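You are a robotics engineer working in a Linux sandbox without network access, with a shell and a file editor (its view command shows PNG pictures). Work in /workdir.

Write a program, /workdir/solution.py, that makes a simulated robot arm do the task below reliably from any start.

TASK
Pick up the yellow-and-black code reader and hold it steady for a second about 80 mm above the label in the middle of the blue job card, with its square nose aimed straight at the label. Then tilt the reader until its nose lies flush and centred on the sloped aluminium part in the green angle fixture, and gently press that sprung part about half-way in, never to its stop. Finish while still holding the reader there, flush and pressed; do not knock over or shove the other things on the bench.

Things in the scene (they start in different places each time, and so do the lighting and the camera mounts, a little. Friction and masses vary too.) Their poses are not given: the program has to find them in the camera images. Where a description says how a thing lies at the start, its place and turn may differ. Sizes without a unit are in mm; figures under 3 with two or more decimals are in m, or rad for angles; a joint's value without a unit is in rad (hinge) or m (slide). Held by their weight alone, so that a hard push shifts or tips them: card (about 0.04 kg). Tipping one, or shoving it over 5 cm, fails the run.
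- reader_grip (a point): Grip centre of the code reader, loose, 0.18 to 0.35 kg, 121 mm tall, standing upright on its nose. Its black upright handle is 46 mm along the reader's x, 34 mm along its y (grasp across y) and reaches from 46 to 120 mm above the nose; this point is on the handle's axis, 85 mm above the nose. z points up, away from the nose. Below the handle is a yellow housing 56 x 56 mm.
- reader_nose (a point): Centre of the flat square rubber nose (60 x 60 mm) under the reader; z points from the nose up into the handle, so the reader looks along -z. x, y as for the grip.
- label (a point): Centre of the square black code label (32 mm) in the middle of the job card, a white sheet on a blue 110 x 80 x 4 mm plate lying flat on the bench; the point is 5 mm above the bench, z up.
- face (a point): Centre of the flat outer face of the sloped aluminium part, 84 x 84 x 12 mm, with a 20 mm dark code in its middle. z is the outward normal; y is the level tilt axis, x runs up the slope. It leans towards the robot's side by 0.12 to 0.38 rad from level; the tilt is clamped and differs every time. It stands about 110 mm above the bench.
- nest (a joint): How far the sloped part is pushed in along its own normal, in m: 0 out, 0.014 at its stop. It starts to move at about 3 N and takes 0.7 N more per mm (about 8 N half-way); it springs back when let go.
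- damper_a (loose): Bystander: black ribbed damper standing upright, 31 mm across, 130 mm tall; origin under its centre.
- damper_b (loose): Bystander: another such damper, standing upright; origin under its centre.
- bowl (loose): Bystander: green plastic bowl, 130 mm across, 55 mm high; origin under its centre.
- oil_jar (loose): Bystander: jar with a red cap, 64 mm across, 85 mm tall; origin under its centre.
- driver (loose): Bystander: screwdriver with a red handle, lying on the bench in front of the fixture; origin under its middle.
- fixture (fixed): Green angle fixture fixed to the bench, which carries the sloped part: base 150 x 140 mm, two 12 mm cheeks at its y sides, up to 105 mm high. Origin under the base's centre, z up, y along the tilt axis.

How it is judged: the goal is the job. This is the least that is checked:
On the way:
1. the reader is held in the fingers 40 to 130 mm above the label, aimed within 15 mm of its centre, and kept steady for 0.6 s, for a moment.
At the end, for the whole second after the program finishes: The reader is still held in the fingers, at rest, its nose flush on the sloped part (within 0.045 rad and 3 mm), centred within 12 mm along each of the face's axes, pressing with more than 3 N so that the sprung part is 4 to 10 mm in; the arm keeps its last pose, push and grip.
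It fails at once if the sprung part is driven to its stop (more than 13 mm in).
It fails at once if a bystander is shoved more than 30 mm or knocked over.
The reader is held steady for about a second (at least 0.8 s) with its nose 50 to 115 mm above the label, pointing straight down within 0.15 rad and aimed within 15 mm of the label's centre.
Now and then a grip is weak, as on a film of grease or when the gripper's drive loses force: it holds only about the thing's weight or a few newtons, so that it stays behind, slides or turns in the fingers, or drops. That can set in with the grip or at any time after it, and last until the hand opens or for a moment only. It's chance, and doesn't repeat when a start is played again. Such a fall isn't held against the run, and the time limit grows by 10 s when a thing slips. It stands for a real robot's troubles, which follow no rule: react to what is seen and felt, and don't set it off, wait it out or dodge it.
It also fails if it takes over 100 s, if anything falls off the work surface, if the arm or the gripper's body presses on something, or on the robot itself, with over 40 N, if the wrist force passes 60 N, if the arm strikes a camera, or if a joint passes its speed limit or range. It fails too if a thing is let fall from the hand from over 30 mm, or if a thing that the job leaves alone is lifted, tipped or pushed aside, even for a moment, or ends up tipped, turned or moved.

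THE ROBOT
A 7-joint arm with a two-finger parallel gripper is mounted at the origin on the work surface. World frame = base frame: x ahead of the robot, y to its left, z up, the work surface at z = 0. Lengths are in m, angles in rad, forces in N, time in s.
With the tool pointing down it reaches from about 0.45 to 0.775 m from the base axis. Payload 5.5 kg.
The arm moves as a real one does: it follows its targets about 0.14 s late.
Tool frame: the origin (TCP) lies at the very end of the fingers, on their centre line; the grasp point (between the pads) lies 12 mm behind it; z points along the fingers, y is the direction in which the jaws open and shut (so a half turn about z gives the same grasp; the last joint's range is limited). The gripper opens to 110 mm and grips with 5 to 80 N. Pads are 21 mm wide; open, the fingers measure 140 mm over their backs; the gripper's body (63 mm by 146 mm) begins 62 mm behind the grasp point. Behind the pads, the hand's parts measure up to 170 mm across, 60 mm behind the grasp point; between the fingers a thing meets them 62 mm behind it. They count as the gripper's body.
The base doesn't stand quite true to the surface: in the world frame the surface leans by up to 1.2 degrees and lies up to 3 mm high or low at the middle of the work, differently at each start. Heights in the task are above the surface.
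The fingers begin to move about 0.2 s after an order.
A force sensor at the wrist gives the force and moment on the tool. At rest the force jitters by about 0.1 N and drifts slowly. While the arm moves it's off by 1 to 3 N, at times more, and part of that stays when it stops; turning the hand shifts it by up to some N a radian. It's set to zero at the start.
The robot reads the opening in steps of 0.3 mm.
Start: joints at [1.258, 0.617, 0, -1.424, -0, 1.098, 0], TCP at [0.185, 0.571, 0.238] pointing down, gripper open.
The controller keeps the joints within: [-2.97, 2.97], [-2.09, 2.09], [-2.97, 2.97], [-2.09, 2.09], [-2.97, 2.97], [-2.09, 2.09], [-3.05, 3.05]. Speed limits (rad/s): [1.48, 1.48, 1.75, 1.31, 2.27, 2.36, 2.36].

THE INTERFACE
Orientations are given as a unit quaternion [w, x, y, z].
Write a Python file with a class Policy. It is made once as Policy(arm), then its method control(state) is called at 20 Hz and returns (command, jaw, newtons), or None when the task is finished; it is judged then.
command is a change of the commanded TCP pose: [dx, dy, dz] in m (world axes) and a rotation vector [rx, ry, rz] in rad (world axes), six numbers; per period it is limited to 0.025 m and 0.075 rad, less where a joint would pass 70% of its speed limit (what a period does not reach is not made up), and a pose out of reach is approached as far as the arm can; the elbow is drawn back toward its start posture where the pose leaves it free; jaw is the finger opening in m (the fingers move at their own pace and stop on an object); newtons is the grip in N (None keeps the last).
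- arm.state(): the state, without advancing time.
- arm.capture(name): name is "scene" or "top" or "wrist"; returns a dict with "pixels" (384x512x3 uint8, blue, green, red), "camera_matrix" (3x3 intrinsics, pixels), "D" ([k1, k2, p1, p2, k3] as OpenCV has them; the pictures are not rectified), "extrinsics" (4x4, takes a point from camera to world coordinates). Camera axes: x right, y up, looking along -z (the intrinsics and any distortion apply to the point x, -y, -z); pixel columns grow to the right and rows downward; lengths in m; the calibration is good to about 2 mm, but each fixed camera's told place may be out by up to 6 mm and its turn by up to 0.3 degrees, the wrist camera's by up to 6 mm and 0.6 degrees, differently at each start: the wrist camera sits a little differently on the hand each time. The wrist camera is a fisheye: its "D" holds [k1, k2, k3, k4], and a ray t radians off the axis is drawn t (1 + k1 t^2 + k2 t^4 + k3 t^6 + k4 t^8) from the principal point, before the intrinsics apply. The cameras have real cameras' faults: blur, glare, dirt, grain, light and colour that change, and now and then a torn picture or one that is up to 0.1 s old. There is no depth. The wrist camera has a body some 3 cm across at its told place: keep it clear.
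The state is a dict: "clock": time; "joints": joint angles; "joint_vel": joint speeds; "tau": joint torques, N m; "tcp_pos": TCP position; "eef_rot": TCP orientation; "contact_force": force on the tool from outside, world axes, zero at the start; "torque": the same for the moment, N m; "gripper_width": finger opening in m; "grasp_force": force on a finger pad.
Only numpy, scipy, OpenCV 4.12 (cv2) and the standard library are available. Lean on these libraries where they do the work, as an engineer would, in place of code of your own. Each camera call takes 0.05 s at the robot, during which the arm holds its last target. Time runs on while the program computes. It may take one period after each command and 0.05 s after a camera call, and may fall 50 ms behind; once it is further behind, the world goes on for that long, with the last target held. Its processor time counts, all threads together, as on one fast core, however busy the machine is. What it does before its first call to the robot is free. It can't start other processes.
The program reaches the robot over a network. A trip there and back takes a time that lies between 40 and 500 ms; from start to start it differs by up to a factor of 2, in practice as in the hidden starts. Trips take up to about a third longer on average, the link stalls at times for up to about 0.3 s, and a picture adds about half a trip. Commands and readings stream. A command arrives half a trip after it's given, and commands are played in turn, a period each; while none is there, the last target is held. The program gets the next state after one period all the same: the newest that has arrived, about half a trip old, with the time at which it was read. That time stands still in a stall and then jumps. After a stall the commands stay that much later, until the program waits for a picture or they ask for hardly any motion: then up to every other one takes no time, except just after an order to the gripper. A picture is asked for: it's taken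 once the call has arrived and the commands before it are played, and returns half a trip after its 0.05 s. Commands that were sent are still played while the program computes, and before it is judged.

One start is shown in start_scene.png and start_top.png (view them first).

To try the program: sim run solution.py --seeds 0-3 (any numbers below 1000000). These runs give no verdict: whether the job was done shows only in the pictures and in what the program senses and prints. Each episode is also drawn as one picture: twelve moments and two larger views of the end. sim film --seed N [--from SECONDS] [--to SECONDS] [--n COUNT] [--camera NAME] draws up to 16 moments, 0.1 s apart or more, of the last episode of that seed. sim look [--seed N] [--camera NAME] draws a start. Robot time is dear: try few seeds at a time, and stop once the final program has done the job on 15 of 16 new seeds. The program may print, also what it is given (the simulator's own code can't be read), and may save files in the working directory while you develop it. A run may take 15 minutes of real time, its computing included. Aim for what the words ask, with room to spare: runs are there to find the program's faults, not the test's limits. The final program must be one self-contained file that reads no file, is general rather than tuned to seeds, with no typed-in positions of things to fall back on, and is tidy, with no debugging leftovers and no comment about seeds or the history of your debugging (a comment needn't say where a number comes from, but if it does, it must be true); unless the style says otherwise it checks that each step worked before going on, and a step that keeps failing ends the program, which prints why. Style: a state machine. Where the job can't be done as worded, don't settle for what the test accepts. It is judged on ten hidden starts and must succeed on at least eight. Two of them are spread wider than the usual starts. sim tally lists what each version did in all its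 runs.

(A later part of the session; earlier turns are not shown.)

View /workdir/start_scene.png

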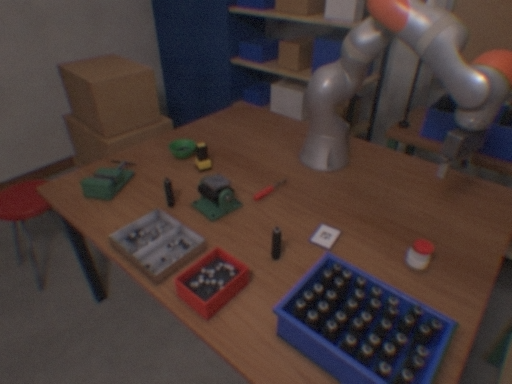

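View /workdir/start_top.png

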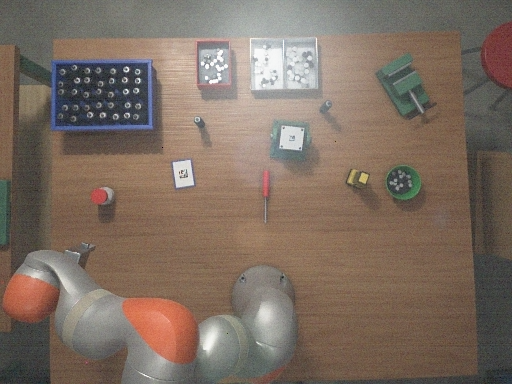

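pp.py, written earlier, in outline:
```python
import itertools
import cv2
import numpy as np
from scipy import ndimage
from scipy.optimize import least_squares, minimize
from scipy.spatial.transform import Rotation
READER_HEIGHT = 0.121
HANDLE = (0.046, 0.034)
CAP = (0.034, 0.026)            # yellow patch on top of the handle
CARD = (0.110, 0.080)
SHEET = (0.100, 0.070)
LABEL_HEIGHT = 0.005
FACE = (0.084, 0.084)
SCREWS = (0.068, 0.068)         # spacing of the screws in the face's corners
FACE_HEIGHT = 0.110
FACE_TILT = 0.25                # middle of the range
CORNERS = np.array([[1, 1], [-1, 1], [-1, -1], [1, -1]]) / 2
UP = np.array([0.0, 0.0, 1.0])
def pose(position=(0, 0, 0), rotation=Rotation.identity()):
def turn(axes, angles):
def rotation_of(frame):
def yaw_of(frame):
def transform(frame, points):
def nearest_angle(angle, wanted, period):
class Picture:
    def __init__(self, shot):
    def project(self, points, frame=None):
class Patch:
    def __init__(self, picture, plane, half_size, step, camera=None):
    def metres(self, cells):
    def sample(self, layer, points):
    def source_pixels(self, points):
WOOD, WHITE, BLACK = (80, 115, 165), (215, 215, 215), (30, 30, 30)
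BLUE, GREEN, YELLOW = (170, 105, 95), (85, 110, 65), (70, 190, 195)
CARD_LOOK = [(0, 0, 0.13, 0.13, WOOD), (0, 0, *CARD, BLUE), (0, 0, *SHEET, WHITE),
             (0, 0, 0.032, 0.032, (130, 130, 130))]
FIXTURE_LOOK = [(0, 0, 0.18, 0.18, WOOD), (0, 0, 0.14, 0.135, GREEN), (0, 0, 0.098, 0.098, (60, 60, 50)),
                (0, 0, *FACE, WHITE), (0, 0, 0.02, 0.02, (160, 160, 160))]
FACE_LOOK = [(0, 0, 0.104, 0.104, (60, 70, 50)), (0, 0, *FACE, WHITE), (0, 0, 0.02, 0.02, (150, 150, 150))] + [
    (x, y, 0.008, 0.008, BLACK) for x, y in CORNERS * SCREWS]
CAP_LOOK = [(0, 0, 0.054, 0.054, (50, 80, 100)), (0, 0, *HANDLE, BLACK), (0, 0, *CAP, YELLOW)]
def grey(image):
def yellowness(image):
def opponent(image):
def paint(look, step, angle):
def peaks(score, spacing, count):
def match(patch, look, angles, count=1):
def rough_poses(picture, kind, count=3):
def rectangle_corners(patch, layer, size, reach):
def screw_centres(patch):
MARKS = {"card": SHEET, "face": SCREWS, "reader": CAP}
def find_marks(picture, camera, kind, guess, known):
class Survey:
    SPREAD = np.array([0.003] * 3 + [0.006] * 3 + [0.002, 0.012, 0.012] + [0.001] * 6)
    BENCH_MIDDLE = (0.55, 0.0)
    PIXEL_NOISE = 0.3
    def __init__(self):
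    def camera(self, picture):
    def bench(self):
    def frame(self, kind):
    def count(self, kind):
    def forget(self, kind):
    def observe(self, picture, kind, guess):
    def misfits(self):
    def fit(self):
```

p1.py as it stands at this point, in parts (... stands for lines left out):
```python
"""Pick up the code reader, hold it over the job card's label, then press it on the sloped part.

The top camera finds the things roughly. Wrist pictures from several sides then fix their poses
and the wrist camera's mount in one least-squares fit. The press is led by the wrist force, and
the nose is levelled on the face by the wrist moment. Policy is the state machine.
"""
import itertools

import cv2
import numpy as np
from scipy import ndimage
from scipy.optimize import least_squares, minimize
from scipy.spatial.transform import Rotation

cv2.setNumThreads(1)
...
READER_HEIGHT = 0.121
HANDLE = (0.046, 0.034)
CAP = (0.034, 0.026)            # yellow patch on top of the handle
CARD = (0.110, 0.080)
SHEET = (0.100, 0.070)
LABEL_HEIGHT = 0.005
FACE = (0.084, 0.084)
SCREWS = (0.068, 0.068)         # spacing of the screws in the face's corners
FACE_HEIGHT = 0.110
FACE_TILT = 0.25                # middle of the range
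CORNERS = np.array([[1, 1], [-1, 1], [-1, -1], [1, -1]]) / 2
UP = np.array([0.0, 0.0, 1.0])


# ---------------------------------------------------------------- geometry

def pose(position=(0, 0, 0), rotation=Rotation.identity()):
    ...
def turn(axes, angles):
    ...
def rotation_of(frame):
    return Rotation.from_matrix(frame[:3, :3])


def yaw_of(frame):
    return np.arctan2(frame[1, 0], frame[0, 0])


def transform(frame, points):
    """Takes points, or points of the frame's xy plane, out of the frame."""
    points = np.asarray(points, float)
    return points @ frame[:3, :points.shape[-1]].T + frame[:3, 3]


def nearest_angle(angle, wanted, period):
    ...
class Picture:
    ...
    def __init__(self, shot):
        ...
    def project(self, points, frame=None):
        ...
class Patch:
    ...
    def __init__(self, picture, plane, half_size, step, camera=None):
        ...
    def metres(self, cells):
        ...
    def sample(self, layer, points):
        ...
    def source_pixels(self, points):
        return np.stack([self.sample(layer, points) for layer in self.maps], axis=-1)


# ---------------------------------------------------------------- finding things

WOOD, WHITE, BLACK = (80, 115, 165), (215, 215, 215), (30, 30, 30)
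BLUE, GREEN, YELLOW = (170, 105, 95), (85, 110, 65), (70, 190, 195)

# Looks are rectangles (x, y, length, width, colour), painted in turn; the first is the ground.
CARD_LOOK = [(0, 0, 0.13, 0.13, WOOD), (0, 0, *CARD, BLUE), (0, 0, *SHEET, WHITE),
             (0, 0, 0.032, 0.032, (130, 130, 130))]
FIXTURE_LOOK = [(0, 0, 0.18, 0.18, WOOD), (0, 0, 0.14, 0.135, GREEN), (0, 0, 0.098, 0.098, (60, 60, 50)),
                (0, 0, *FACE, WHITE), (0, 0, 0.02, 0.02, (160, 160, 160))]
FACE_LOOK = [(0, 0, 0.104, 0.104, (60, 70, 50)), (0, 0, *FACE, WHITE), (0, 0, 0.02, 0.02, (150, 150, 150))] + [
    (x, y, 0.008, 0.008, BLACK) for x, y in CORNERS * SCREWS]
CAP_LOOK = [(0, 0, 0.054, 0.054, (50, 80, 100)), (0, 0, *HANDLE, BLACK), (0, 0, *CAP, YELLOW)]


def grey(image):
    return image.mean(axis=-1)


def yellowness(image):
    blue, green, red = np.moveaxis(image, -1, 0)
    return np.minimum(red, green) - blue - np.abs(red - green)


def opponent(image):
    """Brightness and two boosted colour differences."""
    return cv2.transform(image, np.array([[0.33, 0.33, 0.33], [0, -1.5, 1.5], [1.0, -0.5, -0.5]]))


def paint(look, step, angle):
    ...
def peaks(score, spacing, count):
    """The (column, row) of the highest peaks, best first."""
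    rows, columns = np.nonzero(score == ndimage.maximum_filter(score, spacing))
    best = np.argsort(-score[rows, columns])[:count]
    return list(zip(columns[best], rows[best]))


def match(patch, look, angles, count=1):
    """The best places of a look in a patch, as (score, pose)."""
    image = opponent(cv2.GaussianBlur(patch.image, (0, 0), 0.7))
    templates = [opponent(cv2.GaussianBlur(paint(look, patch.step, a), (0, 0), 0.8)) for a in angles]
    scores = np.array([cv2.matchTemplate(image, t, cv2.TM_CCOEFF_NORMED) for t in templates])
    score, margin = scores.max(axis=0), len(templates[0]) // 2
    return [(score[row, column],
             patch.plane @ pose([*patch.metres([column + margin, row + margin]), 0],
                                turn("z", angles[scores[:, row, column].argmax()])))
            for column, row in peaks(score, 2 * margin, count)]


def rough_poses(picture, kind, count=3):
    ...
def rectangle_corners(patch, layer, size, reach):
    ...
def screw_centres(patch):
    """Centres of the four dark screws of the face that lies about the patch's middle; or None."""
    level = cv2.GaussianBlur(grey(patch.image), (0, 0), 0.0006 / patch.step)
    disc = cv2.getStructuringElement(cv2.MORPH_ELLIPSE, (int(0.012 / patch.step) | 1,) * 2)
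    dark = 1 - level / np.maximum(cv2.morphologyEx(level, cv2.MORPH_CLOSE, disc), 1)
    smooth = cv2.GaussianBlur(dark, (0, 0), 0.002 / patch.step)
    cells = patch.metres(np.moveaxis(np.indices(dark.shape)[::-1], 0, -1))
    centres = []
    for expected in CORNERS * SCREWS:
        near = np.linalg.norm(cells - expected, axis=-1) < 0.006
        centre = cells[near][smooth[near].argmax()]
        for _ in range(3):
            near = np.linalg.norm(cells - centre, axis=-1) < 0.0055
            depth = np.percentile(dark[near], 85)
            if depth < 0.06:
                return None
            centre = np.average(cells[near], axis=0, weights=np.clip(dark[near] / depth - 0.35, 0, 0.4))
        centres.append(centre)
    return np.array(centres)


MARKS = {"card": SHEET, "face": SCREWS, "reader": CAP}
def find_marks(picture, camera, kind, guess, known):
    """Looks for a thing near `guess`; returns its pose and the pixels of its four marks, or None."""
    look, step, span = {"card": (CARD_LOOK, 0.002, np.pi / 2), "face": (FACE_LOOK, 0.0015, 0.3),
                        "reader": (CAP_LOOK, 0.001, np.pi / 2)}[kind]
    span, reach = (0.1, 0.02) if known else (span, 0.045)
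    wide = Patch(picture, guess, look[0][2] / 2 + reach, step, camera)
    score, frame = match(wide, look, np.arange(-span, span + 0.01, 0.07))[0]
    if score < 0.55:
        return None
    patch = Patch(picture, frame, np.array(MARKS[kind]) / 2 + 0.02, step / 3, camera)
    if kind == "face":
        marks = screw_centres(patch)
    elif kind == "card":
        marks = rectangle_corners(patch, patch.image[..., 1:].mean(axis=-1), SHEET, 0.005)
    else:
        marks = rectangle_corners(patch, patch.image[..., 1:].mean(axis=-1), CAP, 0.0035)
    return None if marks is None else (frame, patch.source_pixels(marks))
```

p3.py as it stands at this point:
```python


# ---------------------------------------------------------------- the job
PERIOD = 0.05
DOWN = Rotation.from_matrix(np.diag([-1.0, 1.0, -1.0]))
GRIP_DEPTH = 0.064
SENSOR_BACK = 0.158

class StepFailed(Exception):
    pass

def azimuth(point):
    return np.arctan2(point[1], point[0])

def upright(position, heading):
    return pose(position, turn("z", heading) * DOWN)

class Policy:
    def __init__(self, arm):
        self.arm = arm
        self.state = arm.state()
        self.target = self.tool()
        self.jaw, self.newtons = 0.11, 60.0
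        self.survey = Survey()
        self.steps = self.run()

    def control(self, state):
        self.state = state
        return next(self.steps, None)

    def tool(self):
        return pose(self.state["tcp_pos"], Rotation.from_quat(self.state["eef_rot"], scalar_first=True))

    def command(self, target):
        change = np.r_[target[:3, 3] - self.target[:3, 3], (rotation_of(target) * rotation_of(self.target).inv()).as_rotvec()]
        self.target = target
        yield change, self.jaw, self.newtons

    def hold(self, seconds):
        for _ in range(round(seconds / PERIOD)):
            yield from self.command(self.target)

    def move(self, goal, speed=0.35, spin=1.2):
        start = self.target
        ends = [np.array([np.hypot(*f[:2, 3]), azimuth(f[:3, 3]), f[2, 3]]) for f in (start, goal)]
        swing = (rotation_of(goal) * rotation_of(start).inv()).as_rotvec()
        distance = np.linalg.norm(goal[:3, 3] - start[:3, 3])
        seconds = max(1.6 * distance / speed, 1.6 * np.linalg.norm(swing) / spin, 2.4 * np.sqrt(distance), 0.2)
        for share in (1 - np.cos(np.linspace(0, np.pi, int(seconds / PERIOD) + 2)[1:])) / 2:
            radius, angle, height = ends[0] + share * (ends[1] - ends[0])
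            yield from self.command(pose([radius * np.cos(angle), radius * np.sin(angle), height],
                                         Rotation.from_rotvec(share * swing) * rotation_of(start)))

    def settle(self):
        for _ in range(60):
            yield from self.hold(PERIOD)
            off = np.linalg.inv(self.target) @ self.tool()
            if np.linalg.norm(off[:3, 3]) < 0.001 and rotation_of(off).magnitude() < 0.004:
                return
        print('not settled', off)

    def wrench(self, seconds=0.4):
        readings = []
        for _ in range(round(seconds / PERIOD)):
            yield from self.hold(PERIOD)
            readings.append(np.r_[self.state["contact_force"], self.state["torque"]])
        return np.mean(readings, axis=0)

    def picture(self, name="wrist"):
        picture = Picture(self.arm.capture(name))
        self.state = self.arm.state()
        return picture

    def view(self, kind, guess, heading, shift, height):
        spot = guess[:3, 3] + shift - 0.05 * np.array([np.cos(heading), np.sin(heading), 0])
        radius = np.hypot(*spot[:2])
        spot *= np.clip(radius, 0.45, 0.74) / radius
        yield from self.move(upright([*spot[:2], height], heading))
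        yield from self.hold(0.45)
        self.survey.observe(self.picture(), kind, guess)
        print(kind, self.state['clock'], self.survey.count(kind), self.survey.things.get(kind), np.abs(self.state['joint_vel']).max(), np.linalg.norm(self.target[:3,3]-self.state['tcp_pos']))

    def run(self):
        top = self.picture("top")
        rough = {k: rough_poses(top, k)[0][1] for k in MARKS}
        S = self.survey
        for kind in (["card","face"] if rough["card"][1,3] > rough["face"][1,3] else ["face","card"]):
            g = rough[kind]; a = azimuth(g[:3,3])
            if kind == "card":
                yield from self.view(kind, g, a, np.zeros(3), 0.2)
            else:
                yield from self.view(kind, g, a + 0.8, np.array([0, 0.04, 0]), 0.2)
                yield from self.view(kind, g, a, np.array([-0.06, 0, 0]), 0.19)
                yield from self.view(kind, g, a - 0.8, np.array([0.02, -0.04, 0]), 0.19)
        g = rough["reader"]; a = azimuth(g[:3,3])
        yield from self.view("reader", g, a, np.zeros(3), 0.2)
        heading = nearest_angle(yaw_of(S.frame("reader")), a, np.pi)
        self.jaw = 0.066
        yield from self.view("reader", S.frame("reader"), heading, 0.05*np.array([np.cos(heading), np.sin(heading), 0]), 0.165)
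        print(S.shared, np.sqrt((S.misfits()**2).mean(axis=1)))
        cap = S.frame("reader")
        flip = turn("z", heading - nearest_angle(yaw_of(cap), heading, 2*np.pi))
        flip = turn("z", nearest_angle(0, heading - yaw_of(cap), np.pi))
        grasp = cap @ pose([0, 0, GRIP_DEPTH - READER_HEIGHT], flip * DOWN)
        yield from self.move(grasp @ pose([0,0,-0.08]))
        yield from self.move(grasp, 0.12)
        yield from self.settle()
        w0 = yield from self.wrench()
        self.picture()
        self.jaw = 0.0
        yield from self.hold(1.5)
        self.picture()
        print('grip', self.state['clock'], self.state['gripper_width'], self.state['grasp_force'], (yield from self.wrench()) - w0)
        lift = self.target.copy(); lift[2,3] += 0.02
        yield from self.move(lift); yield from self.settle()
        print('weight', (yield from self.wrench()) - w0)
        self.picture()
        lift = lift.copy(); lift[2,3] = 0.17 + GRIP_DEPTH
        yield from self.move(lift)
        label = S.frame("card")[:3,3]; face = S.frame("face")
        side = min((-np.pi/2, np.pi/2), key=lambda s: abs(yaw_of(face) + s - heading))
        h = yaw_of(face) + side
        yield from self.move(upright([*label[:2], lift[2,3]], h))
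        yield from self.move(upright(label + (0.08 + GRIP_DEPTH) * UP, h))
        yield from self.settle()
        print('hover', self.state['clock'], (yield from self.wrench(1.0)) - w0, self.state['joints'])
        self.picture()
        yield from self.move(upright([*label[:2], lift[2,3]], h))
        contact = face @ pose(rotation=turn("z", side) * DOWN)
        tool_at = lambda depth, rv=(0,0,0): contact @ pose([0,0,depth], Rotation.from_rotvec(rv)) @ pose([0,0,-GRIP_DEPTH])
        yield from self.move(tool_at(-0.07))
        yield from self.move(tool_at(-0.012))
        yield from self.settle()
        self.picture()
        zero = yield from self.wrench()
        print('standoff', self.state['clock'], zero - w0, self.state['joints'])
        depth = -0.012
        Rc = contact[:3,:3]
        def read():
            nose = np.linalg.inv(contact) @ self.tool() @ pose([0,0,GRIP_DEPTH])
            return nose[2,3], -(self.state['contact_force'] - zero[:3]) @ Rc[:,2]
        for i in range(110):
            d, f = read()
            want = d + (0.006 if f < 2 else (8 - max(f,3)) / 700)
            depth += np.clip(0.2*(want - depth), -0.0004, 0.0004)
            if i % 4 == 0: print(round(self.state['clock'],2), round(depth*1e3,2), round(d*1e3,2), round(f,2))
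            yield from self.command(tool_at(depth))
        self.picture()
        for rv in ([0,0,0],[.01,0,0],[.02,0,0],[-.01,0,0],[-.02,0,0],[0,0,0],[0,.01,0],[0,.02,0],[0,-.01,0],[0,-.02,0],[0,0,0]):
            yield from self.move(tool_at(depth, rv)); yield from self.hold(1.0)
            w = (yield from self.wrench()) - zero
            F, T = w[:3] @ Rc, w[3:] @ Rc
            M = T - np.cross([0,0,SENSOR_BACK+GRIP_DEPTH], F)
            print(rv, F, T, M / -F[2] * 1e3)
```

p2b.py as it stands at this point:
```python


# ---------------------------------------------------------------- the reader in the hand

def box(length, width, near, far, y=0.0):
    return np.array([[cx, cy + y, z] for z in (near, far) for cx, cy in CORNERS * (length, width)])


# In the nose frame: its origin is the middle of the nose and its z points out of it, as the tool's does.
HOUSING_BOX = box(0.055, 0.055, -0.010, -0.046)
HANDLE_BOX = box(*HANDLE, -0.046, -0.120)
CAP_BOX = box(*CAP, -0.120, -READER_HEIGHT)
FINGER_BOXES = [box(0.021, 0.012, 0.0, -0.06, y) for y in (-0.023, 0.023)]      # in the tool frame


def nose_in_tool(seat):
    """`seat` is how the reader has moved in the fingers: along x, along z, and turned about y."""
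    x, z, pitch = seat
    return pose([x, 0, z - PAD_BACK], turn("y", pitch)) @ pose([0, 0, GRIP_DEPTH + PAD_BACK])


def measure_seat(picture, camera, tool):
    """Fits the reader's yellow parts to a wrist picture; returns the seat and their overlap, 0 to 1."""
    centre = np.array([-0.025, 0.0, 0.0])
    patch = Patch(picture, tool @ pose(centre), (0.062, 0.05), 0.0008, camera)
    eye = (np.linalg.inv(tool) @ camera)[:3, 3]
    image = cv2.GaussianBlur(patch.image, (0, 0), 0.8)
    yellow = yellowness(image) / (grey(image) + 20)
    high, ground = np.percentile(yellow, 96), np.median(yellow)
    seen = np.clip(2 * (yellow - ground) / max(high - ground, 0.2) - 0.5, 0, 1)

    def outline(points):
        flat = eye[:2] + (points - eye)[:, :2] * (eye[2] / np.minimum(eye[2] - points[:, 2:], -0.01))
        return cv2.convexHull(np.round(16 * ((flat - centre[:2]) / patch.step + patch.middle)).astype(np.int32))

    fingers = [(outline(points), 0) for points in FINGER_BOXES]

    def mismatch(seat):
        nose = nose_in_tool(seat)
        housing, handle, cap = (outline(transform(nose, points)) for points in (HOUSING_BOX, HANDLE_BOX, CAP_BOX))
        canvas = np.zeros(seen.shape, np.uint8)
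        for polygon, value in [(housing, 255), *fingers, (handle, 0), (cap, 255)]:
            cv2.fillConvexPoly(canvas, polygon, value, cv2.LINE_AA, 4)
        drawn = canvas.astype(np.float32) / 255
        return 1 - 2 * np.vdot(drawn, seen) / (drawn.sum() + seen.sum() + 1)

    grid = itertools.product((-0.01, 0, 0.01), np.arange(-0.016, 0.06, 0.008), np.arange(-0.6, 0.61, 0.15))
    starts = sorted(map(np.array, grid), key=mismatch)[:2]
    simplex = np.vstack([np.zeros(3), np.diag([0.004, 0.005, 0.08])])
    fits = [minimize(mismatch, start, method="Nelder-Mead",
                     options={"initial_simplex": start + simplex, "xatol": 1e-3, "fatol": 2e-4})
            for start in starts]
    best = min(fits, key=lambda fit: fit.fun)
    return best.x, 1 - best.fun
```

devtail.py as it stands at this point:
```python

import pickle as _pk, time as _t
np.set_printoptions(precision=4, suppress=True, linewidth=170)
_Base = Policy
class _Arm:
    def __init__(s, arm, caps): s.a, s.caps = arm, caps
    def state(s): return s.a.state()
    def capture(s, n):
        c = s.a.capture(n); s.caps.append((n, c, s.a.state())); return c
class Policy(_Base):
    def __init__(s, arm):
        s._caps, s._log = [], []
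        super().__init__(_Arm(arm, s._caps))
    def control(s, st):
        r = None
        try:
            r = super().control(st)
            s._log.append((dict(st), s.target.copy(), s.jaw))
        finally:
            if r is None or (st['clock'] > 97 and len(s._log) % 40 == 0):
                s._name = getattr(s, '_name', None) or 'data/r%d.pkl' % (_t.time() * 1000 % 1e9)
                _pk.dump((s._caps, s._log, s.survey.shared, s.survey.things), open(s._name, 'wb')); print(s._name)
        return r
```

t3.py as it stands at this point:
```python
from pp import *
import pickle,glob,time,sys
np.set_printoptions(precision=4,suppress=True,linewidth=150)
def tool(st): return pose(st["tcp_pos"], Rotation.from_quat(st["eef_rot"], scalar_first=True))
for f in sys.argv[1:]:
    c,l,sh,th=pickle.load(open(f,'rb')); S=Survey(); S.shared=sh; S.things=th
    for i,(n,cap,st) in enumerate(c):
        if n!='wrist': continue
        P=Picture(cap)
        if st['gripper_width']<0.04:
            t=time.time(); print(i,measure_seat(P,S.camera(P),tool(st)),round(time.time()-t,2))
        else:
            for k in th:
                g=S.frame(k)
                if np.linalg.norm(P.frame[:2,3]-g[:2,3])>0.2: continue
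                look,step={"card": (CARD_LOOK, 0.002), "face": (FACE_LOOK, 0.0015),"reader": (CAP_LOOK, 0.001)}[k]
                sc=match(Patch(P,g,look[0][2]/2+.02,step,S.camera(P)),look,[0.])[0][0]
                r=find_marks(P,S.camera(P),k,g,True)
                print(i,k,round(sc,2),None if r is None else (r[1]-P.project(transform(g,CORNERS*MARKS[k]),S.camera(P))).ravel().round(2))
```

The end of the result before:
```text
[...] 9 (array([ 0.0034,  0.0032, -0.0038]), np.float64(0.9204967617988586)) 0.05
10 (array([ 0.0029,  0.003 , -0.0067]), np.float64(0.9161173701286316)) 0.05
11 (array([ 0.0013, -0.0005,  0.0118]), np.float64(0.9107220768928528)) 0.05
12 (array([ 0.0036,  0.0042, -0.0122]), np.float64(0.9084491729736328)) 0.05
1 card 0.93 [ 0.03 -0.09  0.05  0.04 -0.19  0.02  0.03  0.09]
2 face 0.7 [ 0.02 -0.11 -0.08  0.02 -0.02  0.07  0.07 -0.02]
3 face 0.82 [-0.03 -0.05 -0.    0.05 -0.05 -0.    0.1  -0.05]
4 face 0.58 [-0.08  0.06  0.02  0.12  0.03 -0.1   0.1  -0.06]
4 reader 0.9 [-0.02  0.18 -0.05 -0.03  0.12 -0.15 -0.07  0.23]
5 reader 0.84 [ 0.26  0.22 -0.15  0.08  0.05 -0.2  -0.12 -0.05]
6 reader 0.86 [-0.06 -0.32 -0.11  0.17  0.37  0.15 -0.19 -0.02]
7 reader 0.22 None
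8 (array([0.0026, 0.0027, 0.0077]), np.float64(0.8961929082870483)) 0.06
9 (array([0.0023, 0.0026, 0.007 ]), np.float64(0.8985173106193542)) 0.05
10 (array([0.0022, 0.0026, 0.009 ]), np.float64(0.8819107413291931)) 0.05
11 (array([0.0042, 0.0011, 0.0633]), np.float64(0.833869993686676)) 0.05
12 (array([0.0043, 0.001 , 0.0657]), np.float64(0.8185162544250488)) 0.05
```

```bash
cd /workdir; cat > t4.py <<'E'
from pp import *
import pickle,glob,time,sys
def tool(st): return pose(st["tcp_pos"], Rotation.from_quat(st["eef_rot"], scalar_first=True))
rows=[]
for f in sys.argv[1:]:
    c,l,sh,th=pickle.load(open(f,'rb')); S=Survey(); S.shared=sh
    for i in (9,11):
        n,cap,st=c[i];P=Picture(cap);T=tool(st);cam=S.camera(P)
        centre = np.array([-0.025, 0.0, 0.0])
        patch = Patch(P, T @ pose(centre), (0.062, 0.05), 0.00025, cam)
        eye = (np.linalg.inv(T) @ cam)[:3, 3]
        im=np.clip(patch.image,0,255).astype('uint8'); y=yellowness(patch.image)/(grey(patch.image)+20)
        y=cv2.cvtColor(np.clip(y*200+60,0,255).astype('uint8'),cv2.COLOR_GRAY2BGR)
        N=nose_in_tool([0,0,0]); o=im.copy()
        for pts in [transform(N,b) for b in (HOUSING_BOX,HANDLE_BOX,CAP_BOX)]+FINGER_BOXES:
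            flat = eye[:2] + (pts - eye)[:, :2] * (eye[2] / (eye[2] - pts[:, 2:]))
            cv2.polylines(o,[cv2.convexHull(np.round((flat-centre[:2])/patch.step+patch.middle).astype(np.int32))],True,(255,0,255))
        rows.append(np.hstack([im,o,y]))
cv2.imwrite('m.png',np.vstack(rows))
E
python3 t4.py data/r*.pkl
```

View /workdir/m.png

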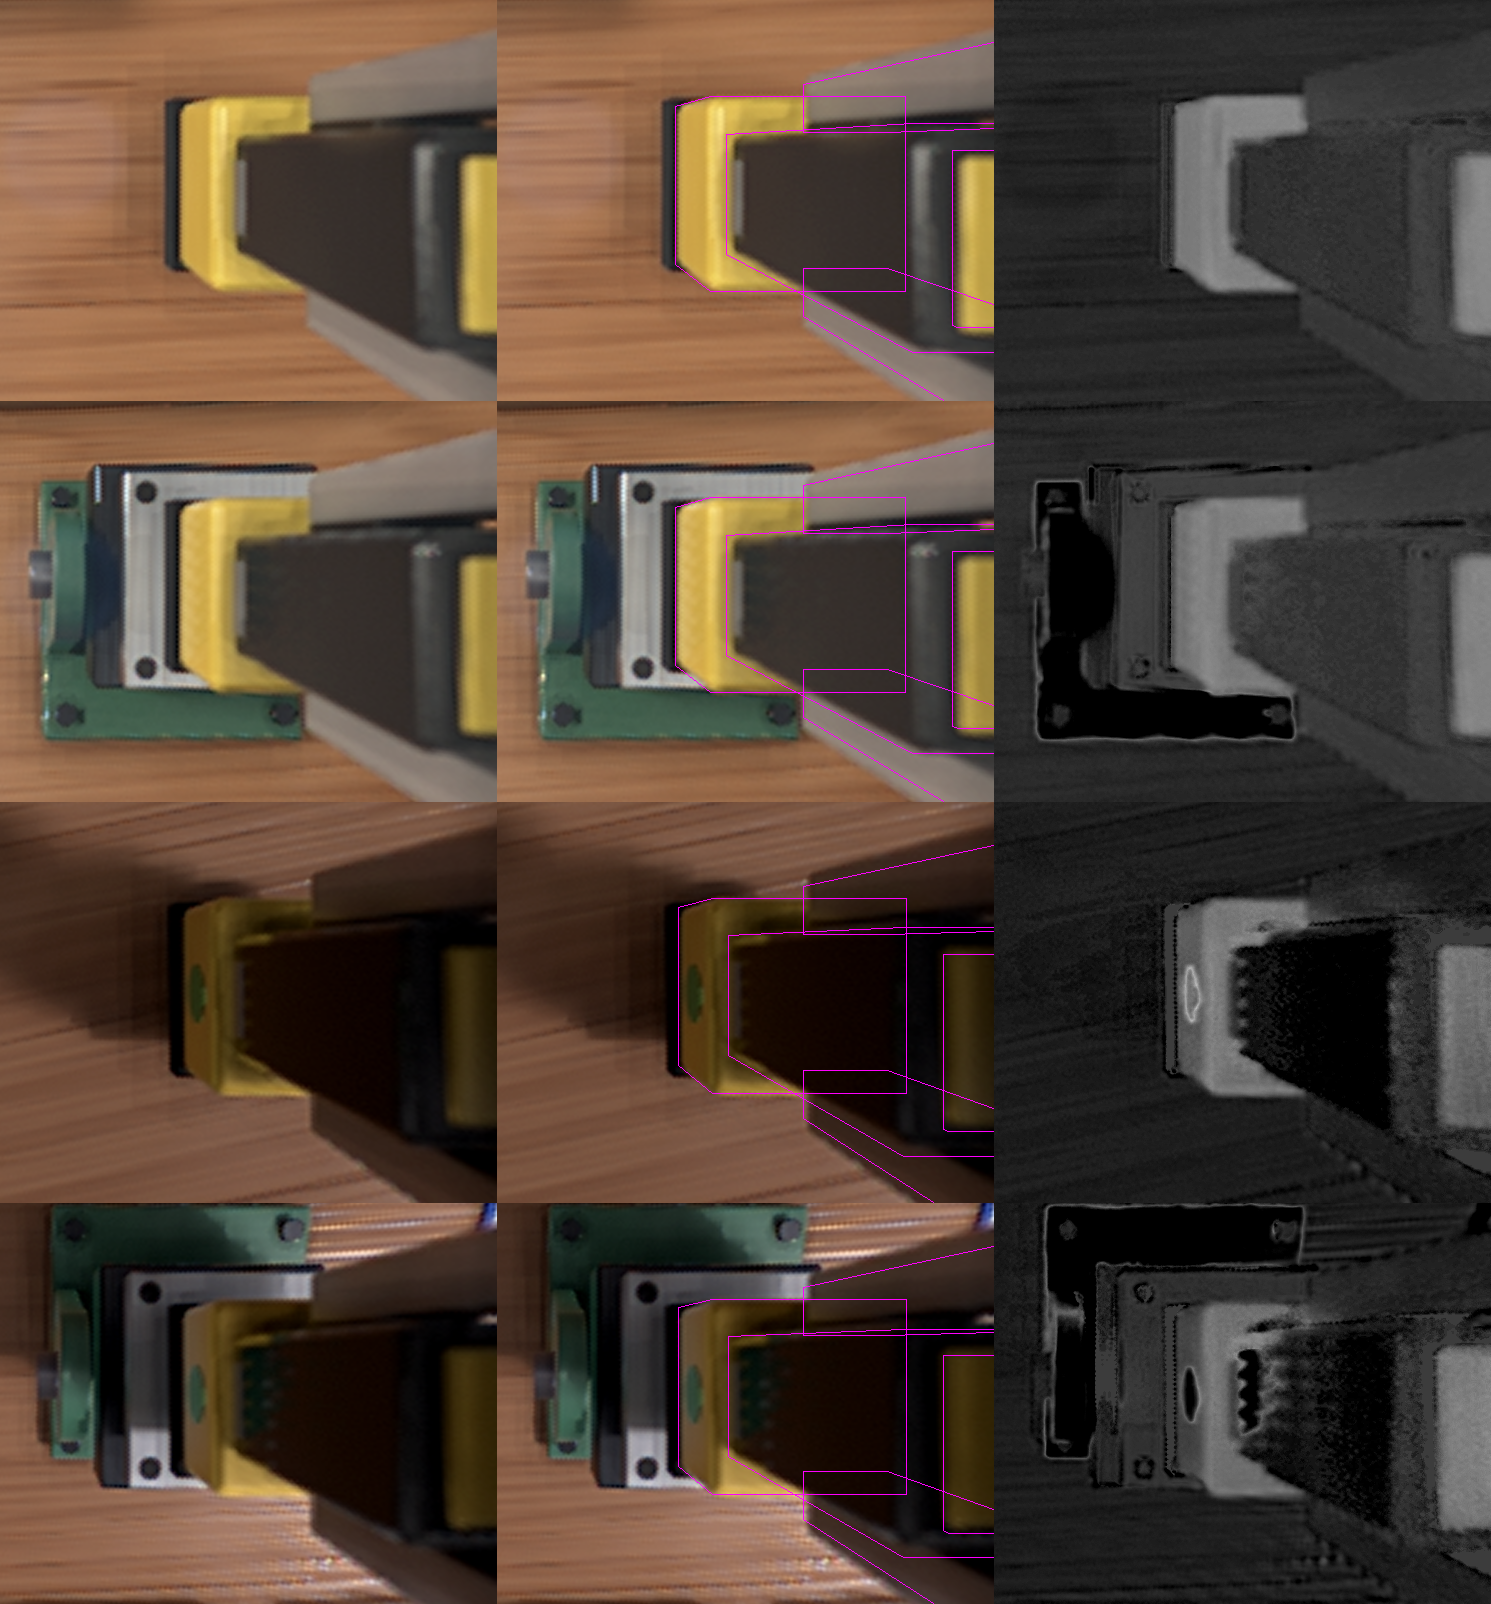

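```bash
cd /workdir; python3 - <<'E'
s=open('p1.py').read()
s=s.replace('import itertools\n','import itertools\nfrom collections import Counter\n')
s=s.replace('''CORNERS = np.array''','''NEST_STIFFNESS = 700.0          # N/m
HALF_WAY_FORCE = 8.0            # N

# The hand and how it is used (m, N, s).
PERIOD = 0.05
PAD_BACK = 0.012                # grasp point behind the TCP
SENSOR_BACK = 0.158             # force sensor behind the TCP
GRIP_DEPTH = 0.064              # TCP above the nose; this keeps the hand's body above the dampers
GRIP_FORCE = 60.0
JAW_OPEN = 0.066
CARRY_HEIGHT = 0.165            # of the nose, clear of everything on the bench
SCAN_HEIGHT = 0.080
STANDOFF = 0.010
MAX_FAILURES = 4

DOWN = Rotation.from_matrix(np.diag([-1.0, 1.0, -1.0]))     # tool pointing down, its camera towards +x
CORNERS = np.array''')
s=s.replace('''FACE_LOOK = [(0, 0, 0.104, 0.104, (60, 70, 50)), (0, 0, *FACE, WHITE), (0, 0, 0.02, 0.02, (150, 150, 150))] + [
    (x, y, 0.008, 0.008, BLACK) for x, y in CORNERS * SCREWS]''','''FACE_LOOK = [(0, 0, *FACE, WHITE), (0, 0, 0.018, 0.018, (170, 170, 170)),
             *[(x, y, 0.007, 0.007, BLACK) for x, y in CORNERS * SCREWS]]''')
s=s.replace('''def opponent(image):''','''def darkness(image, step):
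    """How much darker than its surroundings each small spot is, 0 to 1."""
    level = grey(image)
    disc = cv2.getStructuringElement(cv2.MORPH_ELLIPSE, (int(0.012 / step) | 1,) * 2)
    return 1 - (level + 5) / (cv2.morphologyEx(level, cv2.MORPH_CLOSE, disc) + 5)


def opponent(image):''')
s=s.replace('''def match(patch, look, angles, count=1):''','''def match(patch, look, angles, count=1, layers=opponent):''')
s=s.replace("image = opponent(cv2","image = layers(cv2").replace("templates = [opponent(cv2","templates = [layers(cv2")
s=s.replace('''    level = cv2.GaussianBlur(grey(patch.image), (0, 0), 0.0006 / patch.step)
    disc = cv2.getStructuringElement(cv2.MORPH_ELLIPSE, (int(0.012 / patch.step) | 1,) * 2)
    dark = 1 - level / np.maximum(cv2.morphologyEx(level, cv2.MORPH_CLOSE, disc), 1)
''','''    dark = darkness(cv2.GaussianBlur(patch.image, (0, 0), 0.0006 / patch.step), patch.step)
''')
s=s.replace('''    score, frame = match(wide, look, np.arange(-span, span + 0.01, 0.07))[0]
    if score < 0.55:''','''    layers = (lambda image: darkness(image, step)) if kind == "face" else opponent
    score, frame = match(wide, look, np.arange(-span, span + 0.01, 0.07), layers=layers)[0]
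    if score < (0.4 if kind == "face" else 0.6):''')
s=s.replace("span, reach = (0.1, 0.02) if known","span, reach = (0.07, 0.02) if known")
s=s.replace('''def transform(''','''def azimuth(point):
    return np.arctan2(point[1], point[0])


def direction(heading):
    return np.array([np.cos(heading), np.sin(heading), 0.0])


def along_z(distance):
    return pose(distance * UP)


def upright(position, heading):
    """The pose that points down, with the wrist camera on the side of `heading`."""
    return pose(position, turn("z", heading) * DOWN)


def standing_on(surface, heading):
    """The pose that points into a surface, square to its x axis and as near to `heading` as that allows."""
    return surface @ pose(rotation=turn("z", nearest_angle(0, heading - yaw_of(surface), np.pi)) * DOWN)


def transform(''')
open('p1.py','w').write(s)
s=open('p2b.py').read()
s=s.replace("HANDLE_BOX = box(*HANDLE, -0.046, -0.120)","HANDLE_BOX = box(0.043, 0.031, -0.046, -0.120)       # less its rounded edges")
s=s.replace("CAP_BOX = box(*CAP,","CAP_BOX = box(0.033, 0.025,").replace("box(0.055, 0.055, -0.010","box(0.054, 0.054, -0.011")
s=s.replace('''def measure_seat(picture, camera, tool):
    """Fits the reader's yellow parts to a wrist picture; returns the seat and their overlap, 0 to 1."""''','''def measure_seat(picture, camera, tool, starts):
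    """Fits the reader's yellow parts to a wrist picture; returns the seat and their overlap, 0 to 1.

    One picture cannot tell all three numbers apart, so only those that differ among `starts` are fitted.
    """''')
s=s[:s.index("    grid = itertools")]+'''    start = min(starts, key=mismatch)
    steps = np.diag([0.003, 0.004, 0.06])[np.ptp(starts, axis=0) > 0]
    simplex = np.eye(len(steps) + 1, len(steps), -1)
    fit = minimize(lambda shares: mismatch(start + shares @ steps), simplex[0], method="Nelder-Mead",
                   options={"initial_simplex": simplex, "xatol": 0.03})
    return start + fit.x @ steps, 1 - fit.fun


def seats_along_x():
    return np.array([[x, 0, 0] for x in np.arange(-0.016, 0.017, 0.004)])


def slipped_seats(x):
    return np.array(list(itertools.product([x], np.arange(-0.018, 0.06, 0.006), np.arange(-0.6, 0.61, 0.1))))
'''
open('p2b.py','w').write(s)
E
cat > p3.py <<'E'


# ---------------------------------------------------------------- the robot

class StepFailed(Exception):
    """A state did not reach its aim; `resume` is the state to go on with, or None to try the same again."""

    def __init__(self, reason, resume=None):
        super().__init__(reason)
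        self.resume = resume


class ReaderLost(Exception):
    """The fingers have closed on nothing."""


class Robot:
    """Motion and sensing. Methods that take time are generators of one command per period."""

    def __init__(self, arm):
        self.arm = arm
        self.state = arm.state()
        self.target = self.tool()
        self.jaw = 0.11
        self.holding = False

    def tool(self):
        return pose(self.state["tcp_pos"], Rotation.from_quat(self.state["eef_rot"], scalar_first=True))

    def picture(self, name="wrist"):
        picture = Picture(self.arm.capture(name))
        self.state = self.arm.state()
        return picture

    def command(self, target):
        swing = rotation_of(target) * rotation_of(self.target).inv()
        change = np.r_[target[:3, 3] - self.target[:3, 3], swing.as_rotvec()]
        self.target = target
        yield change, self.jaw, GRIP_FORCE
        if self.holding and self.state["gripper_width"] < HANDLE[1] - 0.008:
            self.holding = False
            raise ReaderLost

    def wait_until(self, condition, seconds):
        """Holds still until the condition is met; tells whether it was."""
        for _ in range(round(seconds / PERIOD)):
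            yield from self.command(self.target)
            if condition():
                return True
        return False

    def hold(self, seconds):
        yield from self.wait_until(lambda: False, seconds)

    def move(self, goal, speed=0.35, spin=1.2):
        """Moves smoothly, swinging about the base. Backs off if the hand runs into something."""
        start = self.target
        first, last = (np.array([np.hypot(*f[:2, 3]), azimuth(f[:3, 3]), f[2, 3]]) for f in (start, goal))
        swing = (rotation_of(goal) * rotation_of(start).inv()).as_rotvec()
        distance = np.linalg.norm(goal[:3, 3] - start[:3, 3])
        seconds = max(1.6 * distance / speed, 1.6 * np.linalg.norm(swing) / spin, 2.6 * np.sqrt(distance), 0.15)
        for share in (1 - np.cos(np.linspace(0, np.pi, int(seconds / PERIOD) + 2)[1:])) / 2:
            radius, angle, height = first + share * (last - first)
            yield from self.command(pose(radius * direction(angle) + height * UP,
                                         Rotation.from_rotvec(share * swing) * rotation_of(start)))

    def at_target(self):
        off = np.linalg.inv(self.target) @ self.tool()
        return (np.linalg.norm(off[:3, 3]) < 0.0008 and rotation_of(off).magnitude() < 0.003
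                and np.abs(self.state["joint_vel"]).max() < 0.03)

    def reach(self, goal, speed=0.35):
        """Moves to the goal and waits until the arm is seen at rest there."""
        for _ in range(2):
            yield from self.move(goal, speed)
            if (yield from self.wait_until(self.at_target, 2.5)):
                return
            self.target = self.tool()
        raise StepFailed("the arm did not reach its goal")

    def rise(self, height):
        if self.target[2, 3] < height - 0.002:
            yield from self.move(along_z(height - self.target[2, 3]) @ self.target)

    def open(self, width):
        self.holding, self.jaw = False, width
        if not (yield from self.wait_until(lambda: self.state["gripper_width"] > width - 0.003, 3.0)):
            raise StepFailed("the fingers did not open")

    def grips_firmly(self):
        return self.state["grasp_force"] > 0.6 * GRIP_FORCE

    def close(self, width):
        """Closes the fingers; tells whether they stopped on something of that width."""
        self.jaw = 0.0
        yield from self.wait_until(self.grips_firmly, 2.5)
        yield from self.hold(0.2)
        self.holding = abs(self.state["gripper_width"] - width) < 0.004
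        return self.holding

    def wrench(self, seconds=0.4):
        """The mean force and moment at the wrist."""
        readings = []
        for _ in range(round(seconds / PERIOD)):
            yield from self.command(self.target)
            readings.append(np.r_[self.state["contact_force"], self.state["torque"]])
        return np.mean(readings, axis=0)


# ---------------------------------------------------------------- the job

# Wrist views of a thing: the hand's turn from the radial heading, and the camera's place
# from the thing, outward and to the left. They are used in turn until enough of them show it.
VIEWS = {
    "face": [(0.8, 0.02, 0.06), (0.0, -0.04, 0.0), (-0.8, 0.03, -0.06), (-0.4, -0.05, -0.06), (0.0, 0.06, 0.0),
             (0.4, -0.05, 0.06)],
    "card": [(0.0, 0.02, 0.02), (0.0, 0.03, -0.03), (0.4, -0.03, 0.0), (-0.4, 0.06, 0.0)],
    "reader": [(0.0, 0.0, 0.0), (0.0, 0.06, 0.02), (0.4, 0.0, -0.05), (-0.4, 0.02, 0.05)],
}
SIGHTINGS_NEEDED = {"face": 3, "card": 2, "reader": 2}
VIEW_HEIGHT = 0.19
CAMERA_AHEAD = 0.078


class Policy:
    """The state machine. Each state is a generator of commands that returns the next state.

    locate -> inspect -> grasp -> grip -> lift -> scan -> approach -> press -> level -> verify
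    A slip leads through regrip back to grip; a drop leads through find_reader back to grasp.
    """

    def __init__(self, arm):
        self.robot = Robot(arm)
        self.park = self.robot.target
        self.survey = Survey()
        self.guesses = {}               # rough poses of the things still to be inspected
        self.wrong_places = []          # (kind, place) where the wrist camera did not find the thing
        self.rest = None                # pose of the nose where the reader stands or can be set down
        self.seat = np.zeros(3)         # how the reader sits in the fingers
        self.first_seat = np.zeros(3)   # how it sat when it was gripped
        self.scanned = False
        self.zero = np.zeros(6)         # wrist wrench just short of the face
        self.depth = 0.0                # commanded depth of the nose below the face as it was seen
        self.touch_depth = 0.0
        self.tilt = np.zeros(3)         # correction of the nose's tilt, found by feel
        self.steps = self.run()

    def control(self, state):
        self.robot.state = state
        return next(self.steps, None)

    def run(self):
        state, failures = self.locate, Counter()
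        while state:
            try:
                state = yield from state()
                continue
            except StepFailed as failure:
                reason, resume = str(failure), failure.resume or state
            except ReaderLost:
                reason, resume = "the reader has left the fingers", self.find_reader
            print(f"{self.robot.state['clock']:.1f} s, {state.__name__}: {reason}")
            failures[state] += 1
            if failures[state] >= MAX_FAILURES:
                print(f"Giving up: {state.__name__} failed {MAX_FAILURES} times.")
                return
            state = resume

    # ---- helpers

    def tool_for(self, nose):
        return nose @ np.linalg.inv(nose_in_tool(self.seat))

    def nose(self):
        return self.robot.tool() @ nose_in_tool(self.seat)

    def carry(self, nose):
        """Carries the reader to straight above a pose of its nose."""
        above = self.tool_for(along_z(self.survey.bench()[2, 3] + CARRY_HEIGHT - nose[2, 3]) @ nose)
        yield from self.robot.rise(above[2, 3])
        yield from self.robot.move(above)

    def view(self, place, swing, outward, left, height=VIEW_HEIGHT):
        """Takes a wrist picture from above a place."""
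        radial = azimuth(place)
        spot = (place + outward * direction(radial) + left * direction(radial + np.pi / 2)
                - CAMERA_AHEAD * direction(radial + swing))[:2]
        spot *= np.clip(np.linalg.norm(spot), 0.45, 0.72) / np.linalg.norm(spot)
        yield from self.robot.rise(height - 0.01)
        yield from self.robot.reach(upright([*spot, height], radial + swing))
        return self.robot.picture()

    def see_seat(self, starts):
        picture = self.robot.picture()
        return measure_seat(picture, self.survey.camera(picture), self.robot.tool(), starts)

    def update_seat(self):
        """Measures the seat anew; tells whether the reader has moved since it was gripped."""
        seats = []
        for _ in range(3):
            seat, overlap = self.see_seat(slipped_seats(self.first_seat[0]))
            if overlap < 0.55:
                continue
            if np.all(np.abs(seat - self.first_seat) < (1, 0.004, 0.06)):
                self.seat = self.first_seat
                return False
            seats.append(seat)
            if len(seats) == 2:
                break
        if seats:
            self.seat = seats[-1]
        return bool(seats)

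    def check_grip(self):
        if self.update_seat():
            raise StepFailed("the reader has slipped in the fingers", self.regrip)
        if not (self.robot.grips_firmly() or (yield from self.robot.wait_until(self.robot.grips_firmly, 0.2))):
            raise StepFailed("the grip has lost its force", self.regrip)

    def pressing_pose(self):
        return self.tool_for(self.rest @ pose(self.depth * UP, Rotation.from_rotvec(self.tilt)))

    def nose_depth(self):
        return (np.linalg.inv(self.rest) @ self.nose())[2, 3]

    def contact(self):
        """The push on the face, and the turning moment about the nose's middle per newton of it."""
        force, moment = ((yield from self.robot.wrench()) - self.zero).reshape(2, 3) @ self.rest[:3, :3]
        sensor = transform(self.robot.tool(), -SENSOR_BACK * UP)
        moment = moment + np.cross((sensor - self.nose()[:3, 3]) @ self.rest[:3, :3], force)
        return -force[2], moment[:2] / max(-force[2], 1.0)

    # ---- states

    def locate(self):
        """Finds roughly, from the top camera, what has not been inspected yet."""
        if not np.allclose(self.robot.target, self.park):
            yield from self.robot.rise(self.park[2, 3])
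            yield from self.robot.reach(self.park)
        picture = self.robot.picture("top")
        for kind in set(MARKS) - set(self.survey.things):
            wrong = [place for other, place in self.wrong_places if other == kind]
            self.guesses[kind] = max(rough_poses(picture, kind), key=lambda found: found[0] * 0.7 ** sum(
                np.linalg.norm(found[1][:3, 3] - place) < 0.04 for place in wrong))[1]
        return self.inspect

    def inspect(self):
        """Measures the next thing with the wrist camera: the nearest one, but the reader last."""
        here = self.robot.target[:3, 3]
        kind = min(self.guesses, key=lambda k: (k == "reader", np.linalg.norm(self.guesses[k][:3, 3] - here)))
        guess = self.guesses[kind]
        for view in VIEWS[kind]:
            picture = yield from self.view(guess[:3, 3], *view)
            self.survey.observe(picture, kind, guess)
            if self.survey.count(kind) >= SIGHTINGS_NEEDED[kind]:
                break
        else:
            self.survey.forget(kind)
            self.wrong_places.append((kind, guess[:3, 3]))
            raise StepFailed(f"the wrist camera does not show the {kind}", self.locate)
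        del self.guesses[kind]
        if self.guesses:
            return self.inspect
        base = self.survey.frame("reader") @ along_z(-READER_HEIGHT)
        self.rest = standing_on(base, azimuth(base[:3, 3]))
        return self.grasp

    def grasp(self):
        """Lowers the open fingers round the handle."""
        self.robot.jaw = JAW_OPEN
        yield from self.robot.reach(self.rest @ along_z(-READER_HEIGHT - 0.035))
        yield from self.robot.reach(self.rest @ along_z(-GRIP_DEPTH), 0.12)
        return self.grip

    def grip(self):
        """Closes on the standing reader and notes how it sits in the fingers."""
        if not (yield from self.robot.close(HANDLE[1])):
            raise StepFailed("the fingers did not close on the handle", self.find_reader)
        for _ in range(3):
            self.seat, overlap = self.see_seat(seats_along_x())
            if overlap > 0.65:
                self.first_seat = self.seat
                return self.lift
        raise StepFailed("the reader does not stand right between the fingers", self.find_reader)

    def lift(self):
        """Lifts the reader a little and checks that it comes along."""
        yield from self.robot.reach(self.robot.target @ along_z(-0.015))
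        yield from self.check_grip()
        return self.approach if self.scanned else self.scan

    def scan(self):
        """Holds the reader steady above the label, its sides square to the fixture's."""
        self.rest = upright(self.survey.frame("card")[:3, 3], yaw_of(self.survey.frame("face")))
        yield from self.carry(self.rest)
        yield from self.robot.reach(self.tool_for(self.rest @ along_z(-SCAN_HEIGHT)))
        yield from self.robot.hold(1.0)
        yield from self.check_grip()
        self.scanned = True
        return self.approach

    def approach(self):
        """Brings the nose just short of the face, with the pads across the slope so that they bear the tilt."""
        face = self.survey.frame("face")
        heading = yaw_of(self.robot.target @ pose(rotation=DOWN))
        self.rest = standing_on(face @ pose(rotation=turn("z", np.pi / 2)), heading)
        if np.linalg.norm(self.nose()[:3, 3] - face[:3, 3]) > 0.05:
            yield from self.carry(self.rest @ along_z(-0.05))
            yield from self.robot.wait_until(self.robot.at_target, 2.5)
            yield from self.check_grip()
        self.depth, self.tilt = -STANDOFF, np.zeros(3)
        yield from self.robot.reach(self.pressing_pose(), 0.06)
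        yield from self.check_grip()
        self.zero = yield from self.robot.wrench(0.5)
        return self.press

    def press(self):
        """Pushes along the face's normal until the spring gives its half-way force.

        Each goal is reckoned from a depth and a force read together, so a slow link cannot make it overshoot.
        """
        self.touch_depth, steady = None, 0
        for _ in range(round(12 / PERIOD)):
            depth = self.nose_depth()
            push = (self.zero[:3] - self.robot.state["contact_force"]) @ self.rest[:3, 2]
            if push < 2.0:
                self.touch_depth = depth
            if self.touch_depth is None or depth > 0.012 and push < 2.0:
                break
            goal = depth + min((HALF_WAY_FORCE - push) / NEST_STIFFNESS, 0.006)
            goal = min(goal, self.touch_depth + 0.0105)
            self.depth += np.clip(0.25 * (goal - self.depth), -0.001, 0.0004)
            yield from self.robot.command(self.pressing_pose())
            steady = steady + 1 if abs(self.depth - depth) < 0.0004 else 0
            if steady >= 6:
                if abs(push - HALF_WAY_FORCE) < 1.0:
                    return self.level
                break
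        yield from self.check_grip()
        raise StepFailed("the sprung part does not answer with its half-way force", self.approach)

    def level(self):
        """Turns the nose about its middle until the load lies well inside its edges."""
        for _ in range(9):
            push, lever = yield from self.contact()
            error = HALF_WAY_FORCE - push
            if np.abs(lever).max() < 0.013 and abs(error) < 0.7:
                return self.verify
            self.tilt[:2] += 0.4 * np.clip(lever, -0.03, 0.03)
            self.depth += error / NEST_STIFFNESS
            if abs(error) > 2.5 or np.abs(self.tilt).max() > 0.09 or self.depth > self.touch_depth + 0.0105:
                break
            yield from self.robot.reach(self.pressing_pose())
        yield from self.check_grip()
        raise StepFailed("the nose does not settle flush", self.approach)

    def verify(self):
        """Checks the grip and the push once more, and ends."""
        yield from self.check_grip()
        push, _ = yield from self.contact()
        travel = self.nose_depth() - self.touch_depth
        if abs(push - HALF_WAY_FORCE) > 1.0 or not 0.005 < travel < 0.0105:
            raise StepFailed("the push does not last", self.approach)
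        print(f"Done: pressing with {push:.1f} N, {1000 * travel:.1f} mm past the first touch.")
        return None

    def regrip(self):
        """Stands the reader on the surface below it, lets go and takes the hand back to the grip."""
        yield from self.robot.reach(self.tool_for(self.rest @ along_z(-0.003)), 0.08)
        yield from self.robot.open(0.054)
        yield from self.robot.reach(self.rest @ along_z(-GRIP_DEPTH), 0.1)
        return self.grip

    def find_reader(self):
        """Looks for the reader after it was lost."""
        yield from self.robot.open(JAW_OPEN)
        self.survey.forget("reader")
        yield from self.robot.rise(0.28)
        picture = yield from self.view(self.robot.target[:3, 3], 0.0, -0.03, 0.0, 0.28)
        self.guesses["reader"] = rough_poses(picture, "reader")[0][1]
        return self.inspect
E
cat >> devtail.py <<'E'
def _trace(name):
    f = getattr(_Base, name)
    def g(s):
        print(f"[{s.robot.state['clock']:.1f}] {name}", end=' ')
        return (yield from f(s))
    g.__name__ = name; setattr(_Base, name, g)
for _n in 'locate inspect grasp grip lift scan approach press level verify regrip find_reader stand_up'.split():
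    if hasattr(_Base, _n): _trace(_n)
_ss = _Base.see_seat
def _see(s, starts):
    r = _ss(s, starts); print('seat(%.1f %.1f %.3f o%.2f)' % (r[0][0]*1e3, r[0][1]*1e3, r[0][2], r[1]), end=' '); return r
_Base.see_seat = _see
_ct = _Base.contact
def _con(s):
    r = yield from _ct(s); print('c(%.1fN %.0f %.0f d%.1f t%.3f %.3f)' % (r[0], *(r[1]*1e3), s.depth*1e3, *s.tilt[:2]), end=' '); return r
_Base.contact = _con
_ob = Survey.observe
def _obs(s, p, k, g):
    _ob(s, p, k, g); print(k, s.count(k), end=' ')
Survey.observe = _obs
E
sed -i 's/s.target.copy(), s.jaw/s.robot.target.copy(), s.robot.jaw/' devtail.py
cat > build.sh <<'E'
cat p1.py p2.py p2b.py p3.py > solution.py; cat solution.py devtail.py > dev.py
E
sh build.sh
sed -i 's/from pp import/from solution import/; s/measure_seat(P,S.camera(P),tool(st))/(a:=measure_seat(P,S.camera(P),tool(st),seats_along_x())),measure_seat(P,S.camera(P),tool(st),slipped_seats(x0:=a[0][0] if x0 is None else x0))/; s/S.things=th/S.things=th; x0=None/; s/look,\[0.\])/look,[0.],layers=(lambda i:darkness(i,step)) if k=="face" else opponent)/' t3.py; python3 t3.py data/r*.pkl
```

```text
1 face 0.82 [ 0.11 -0.09 -0.15  0.06  0.01 -0.    0.12 -0.05]
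2 face 0.77 [-0.07 -0.1  -0.07  0.15  0.06  0.14  0.06 -0.14]
2 card 0.94 [-0.89 -0.27 -0.97  0.05 -0.96  0.25 -0.91 -0.11]
3 face 0.73 [-0.62  0.25 -0.46  0.5  -0.5   0.53 -0.8   0.24]
3 card 0.93 [-0.77  0.44 -0.88  0.91 -0.69  1.02 -0.74  0.46]
4 card 0.95 [-0.14 -0.1  -0.22  0.    0.02  0.29  0.34 -0.31]
5 reader 0.86 [-0.02  0.09 -0.02 -0.1  -0.01 -0.05 -0.02  0.02]
6 reader 0.89 [ 0.3  -0.2  -0.06  0.34 -0.09  0.33 -0.14 -0.42]
7 reader 0.44 None
8 (array([0.0006, 0.    , 0.    ]), np.float64(0.9402716755867004)) (array([ 0.0006, -0.0002,  0.0048]), np.float64(0.9413060545921326)) 0.03
9 (array([0.0006, 0.    , 0.    ]), np.float64(0.9394240379333496)) (array([ 0.0006, -0.0002,  0.0058]), np.float64(0.9404086470603943)) 0.03
10 (array([0.0005, 0.    , 0.    ]), np.float64(0.9354273080825806)) (array([0.0006, 0.0002, 0.0011]), np.float64(0.9359461665153503)) 0.03
11 (array([0.0003, 0.    , 0.    ]), np.float64(0.9259787797927856)) (array([0.0006, 0.    , 0.0034]), np.float64(0.9262499213218689)) 0.03
12 (array([0.0005, 0.    , 0.    ]), np.float64(0.9246833324432373)) (array([0.0006, 0.0001, 0.0031]), np.float64(0.925237774848938)) 0.03
1 card 0.93 [ 0.03 -0.12  0.02  0.08 -0.05  0.01  0.02  0.04]
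2 face 0.74 [ 0.02 -0.11 -0.08  0.03 -0.02  0.07  0.07 -0.02]
3 face 0.78 [-0.03 -0.05 -0.    0.05 -0.05  0.    0.1  -0.05]
4 face 0.77 [-0.08  0.06  0.01  0.12  0.04 -0.1   0.1  -0.07]
4 reader 0.9 [-0.08  0.23 -0.05 -0.06  0.07 -0.17 -0.08  0.2 ]
5 reader 0.84 [ 0.32  0.22 -0.22  0.14  0.11 -0.13 -0.2  -0.11]
6 reader 0.86 [ 0.01 -0.25 -0.2   0.14  0.45  0.17 -0.26 -0.08]
7 reader 0.22 None
8 (array([-0.0001,  0.    ,  0.    ]), np.float64(0.896651566028595)) (array([-0.0001, -0.0003,  0.0101]), np.float64(0.9029346108436584)) 0.03
9 (array([0., 0., 0.]), np.float64(0.8951537609100342)) (array([-0.0001, -0.0008,  0.0172]), np.float64(0.9041629433631897)) 0.03
10 (array([-0.0002,  0.    ,  0.    ]), np.float64(0.8754999041557312)) (array([-0.0001, -0.0003,  0.014 ]), np.float64(0.8870419263839722)) 0.03
11 (array([-0.0002,  0.    ,  0.    ]), np.float64(0.7882040143013)) (array([-0.0001, -0.0048,  0.0759]), np.float64(0.8248822689056396)) 0.03
12 (array([-0.0003,  0.    ,  0.    ]), np.float64(0.7728123664855957)) (array([-0.0001, -0.0055,  0.0809]), np.float64(0.8111157417297363)) 0.03
```

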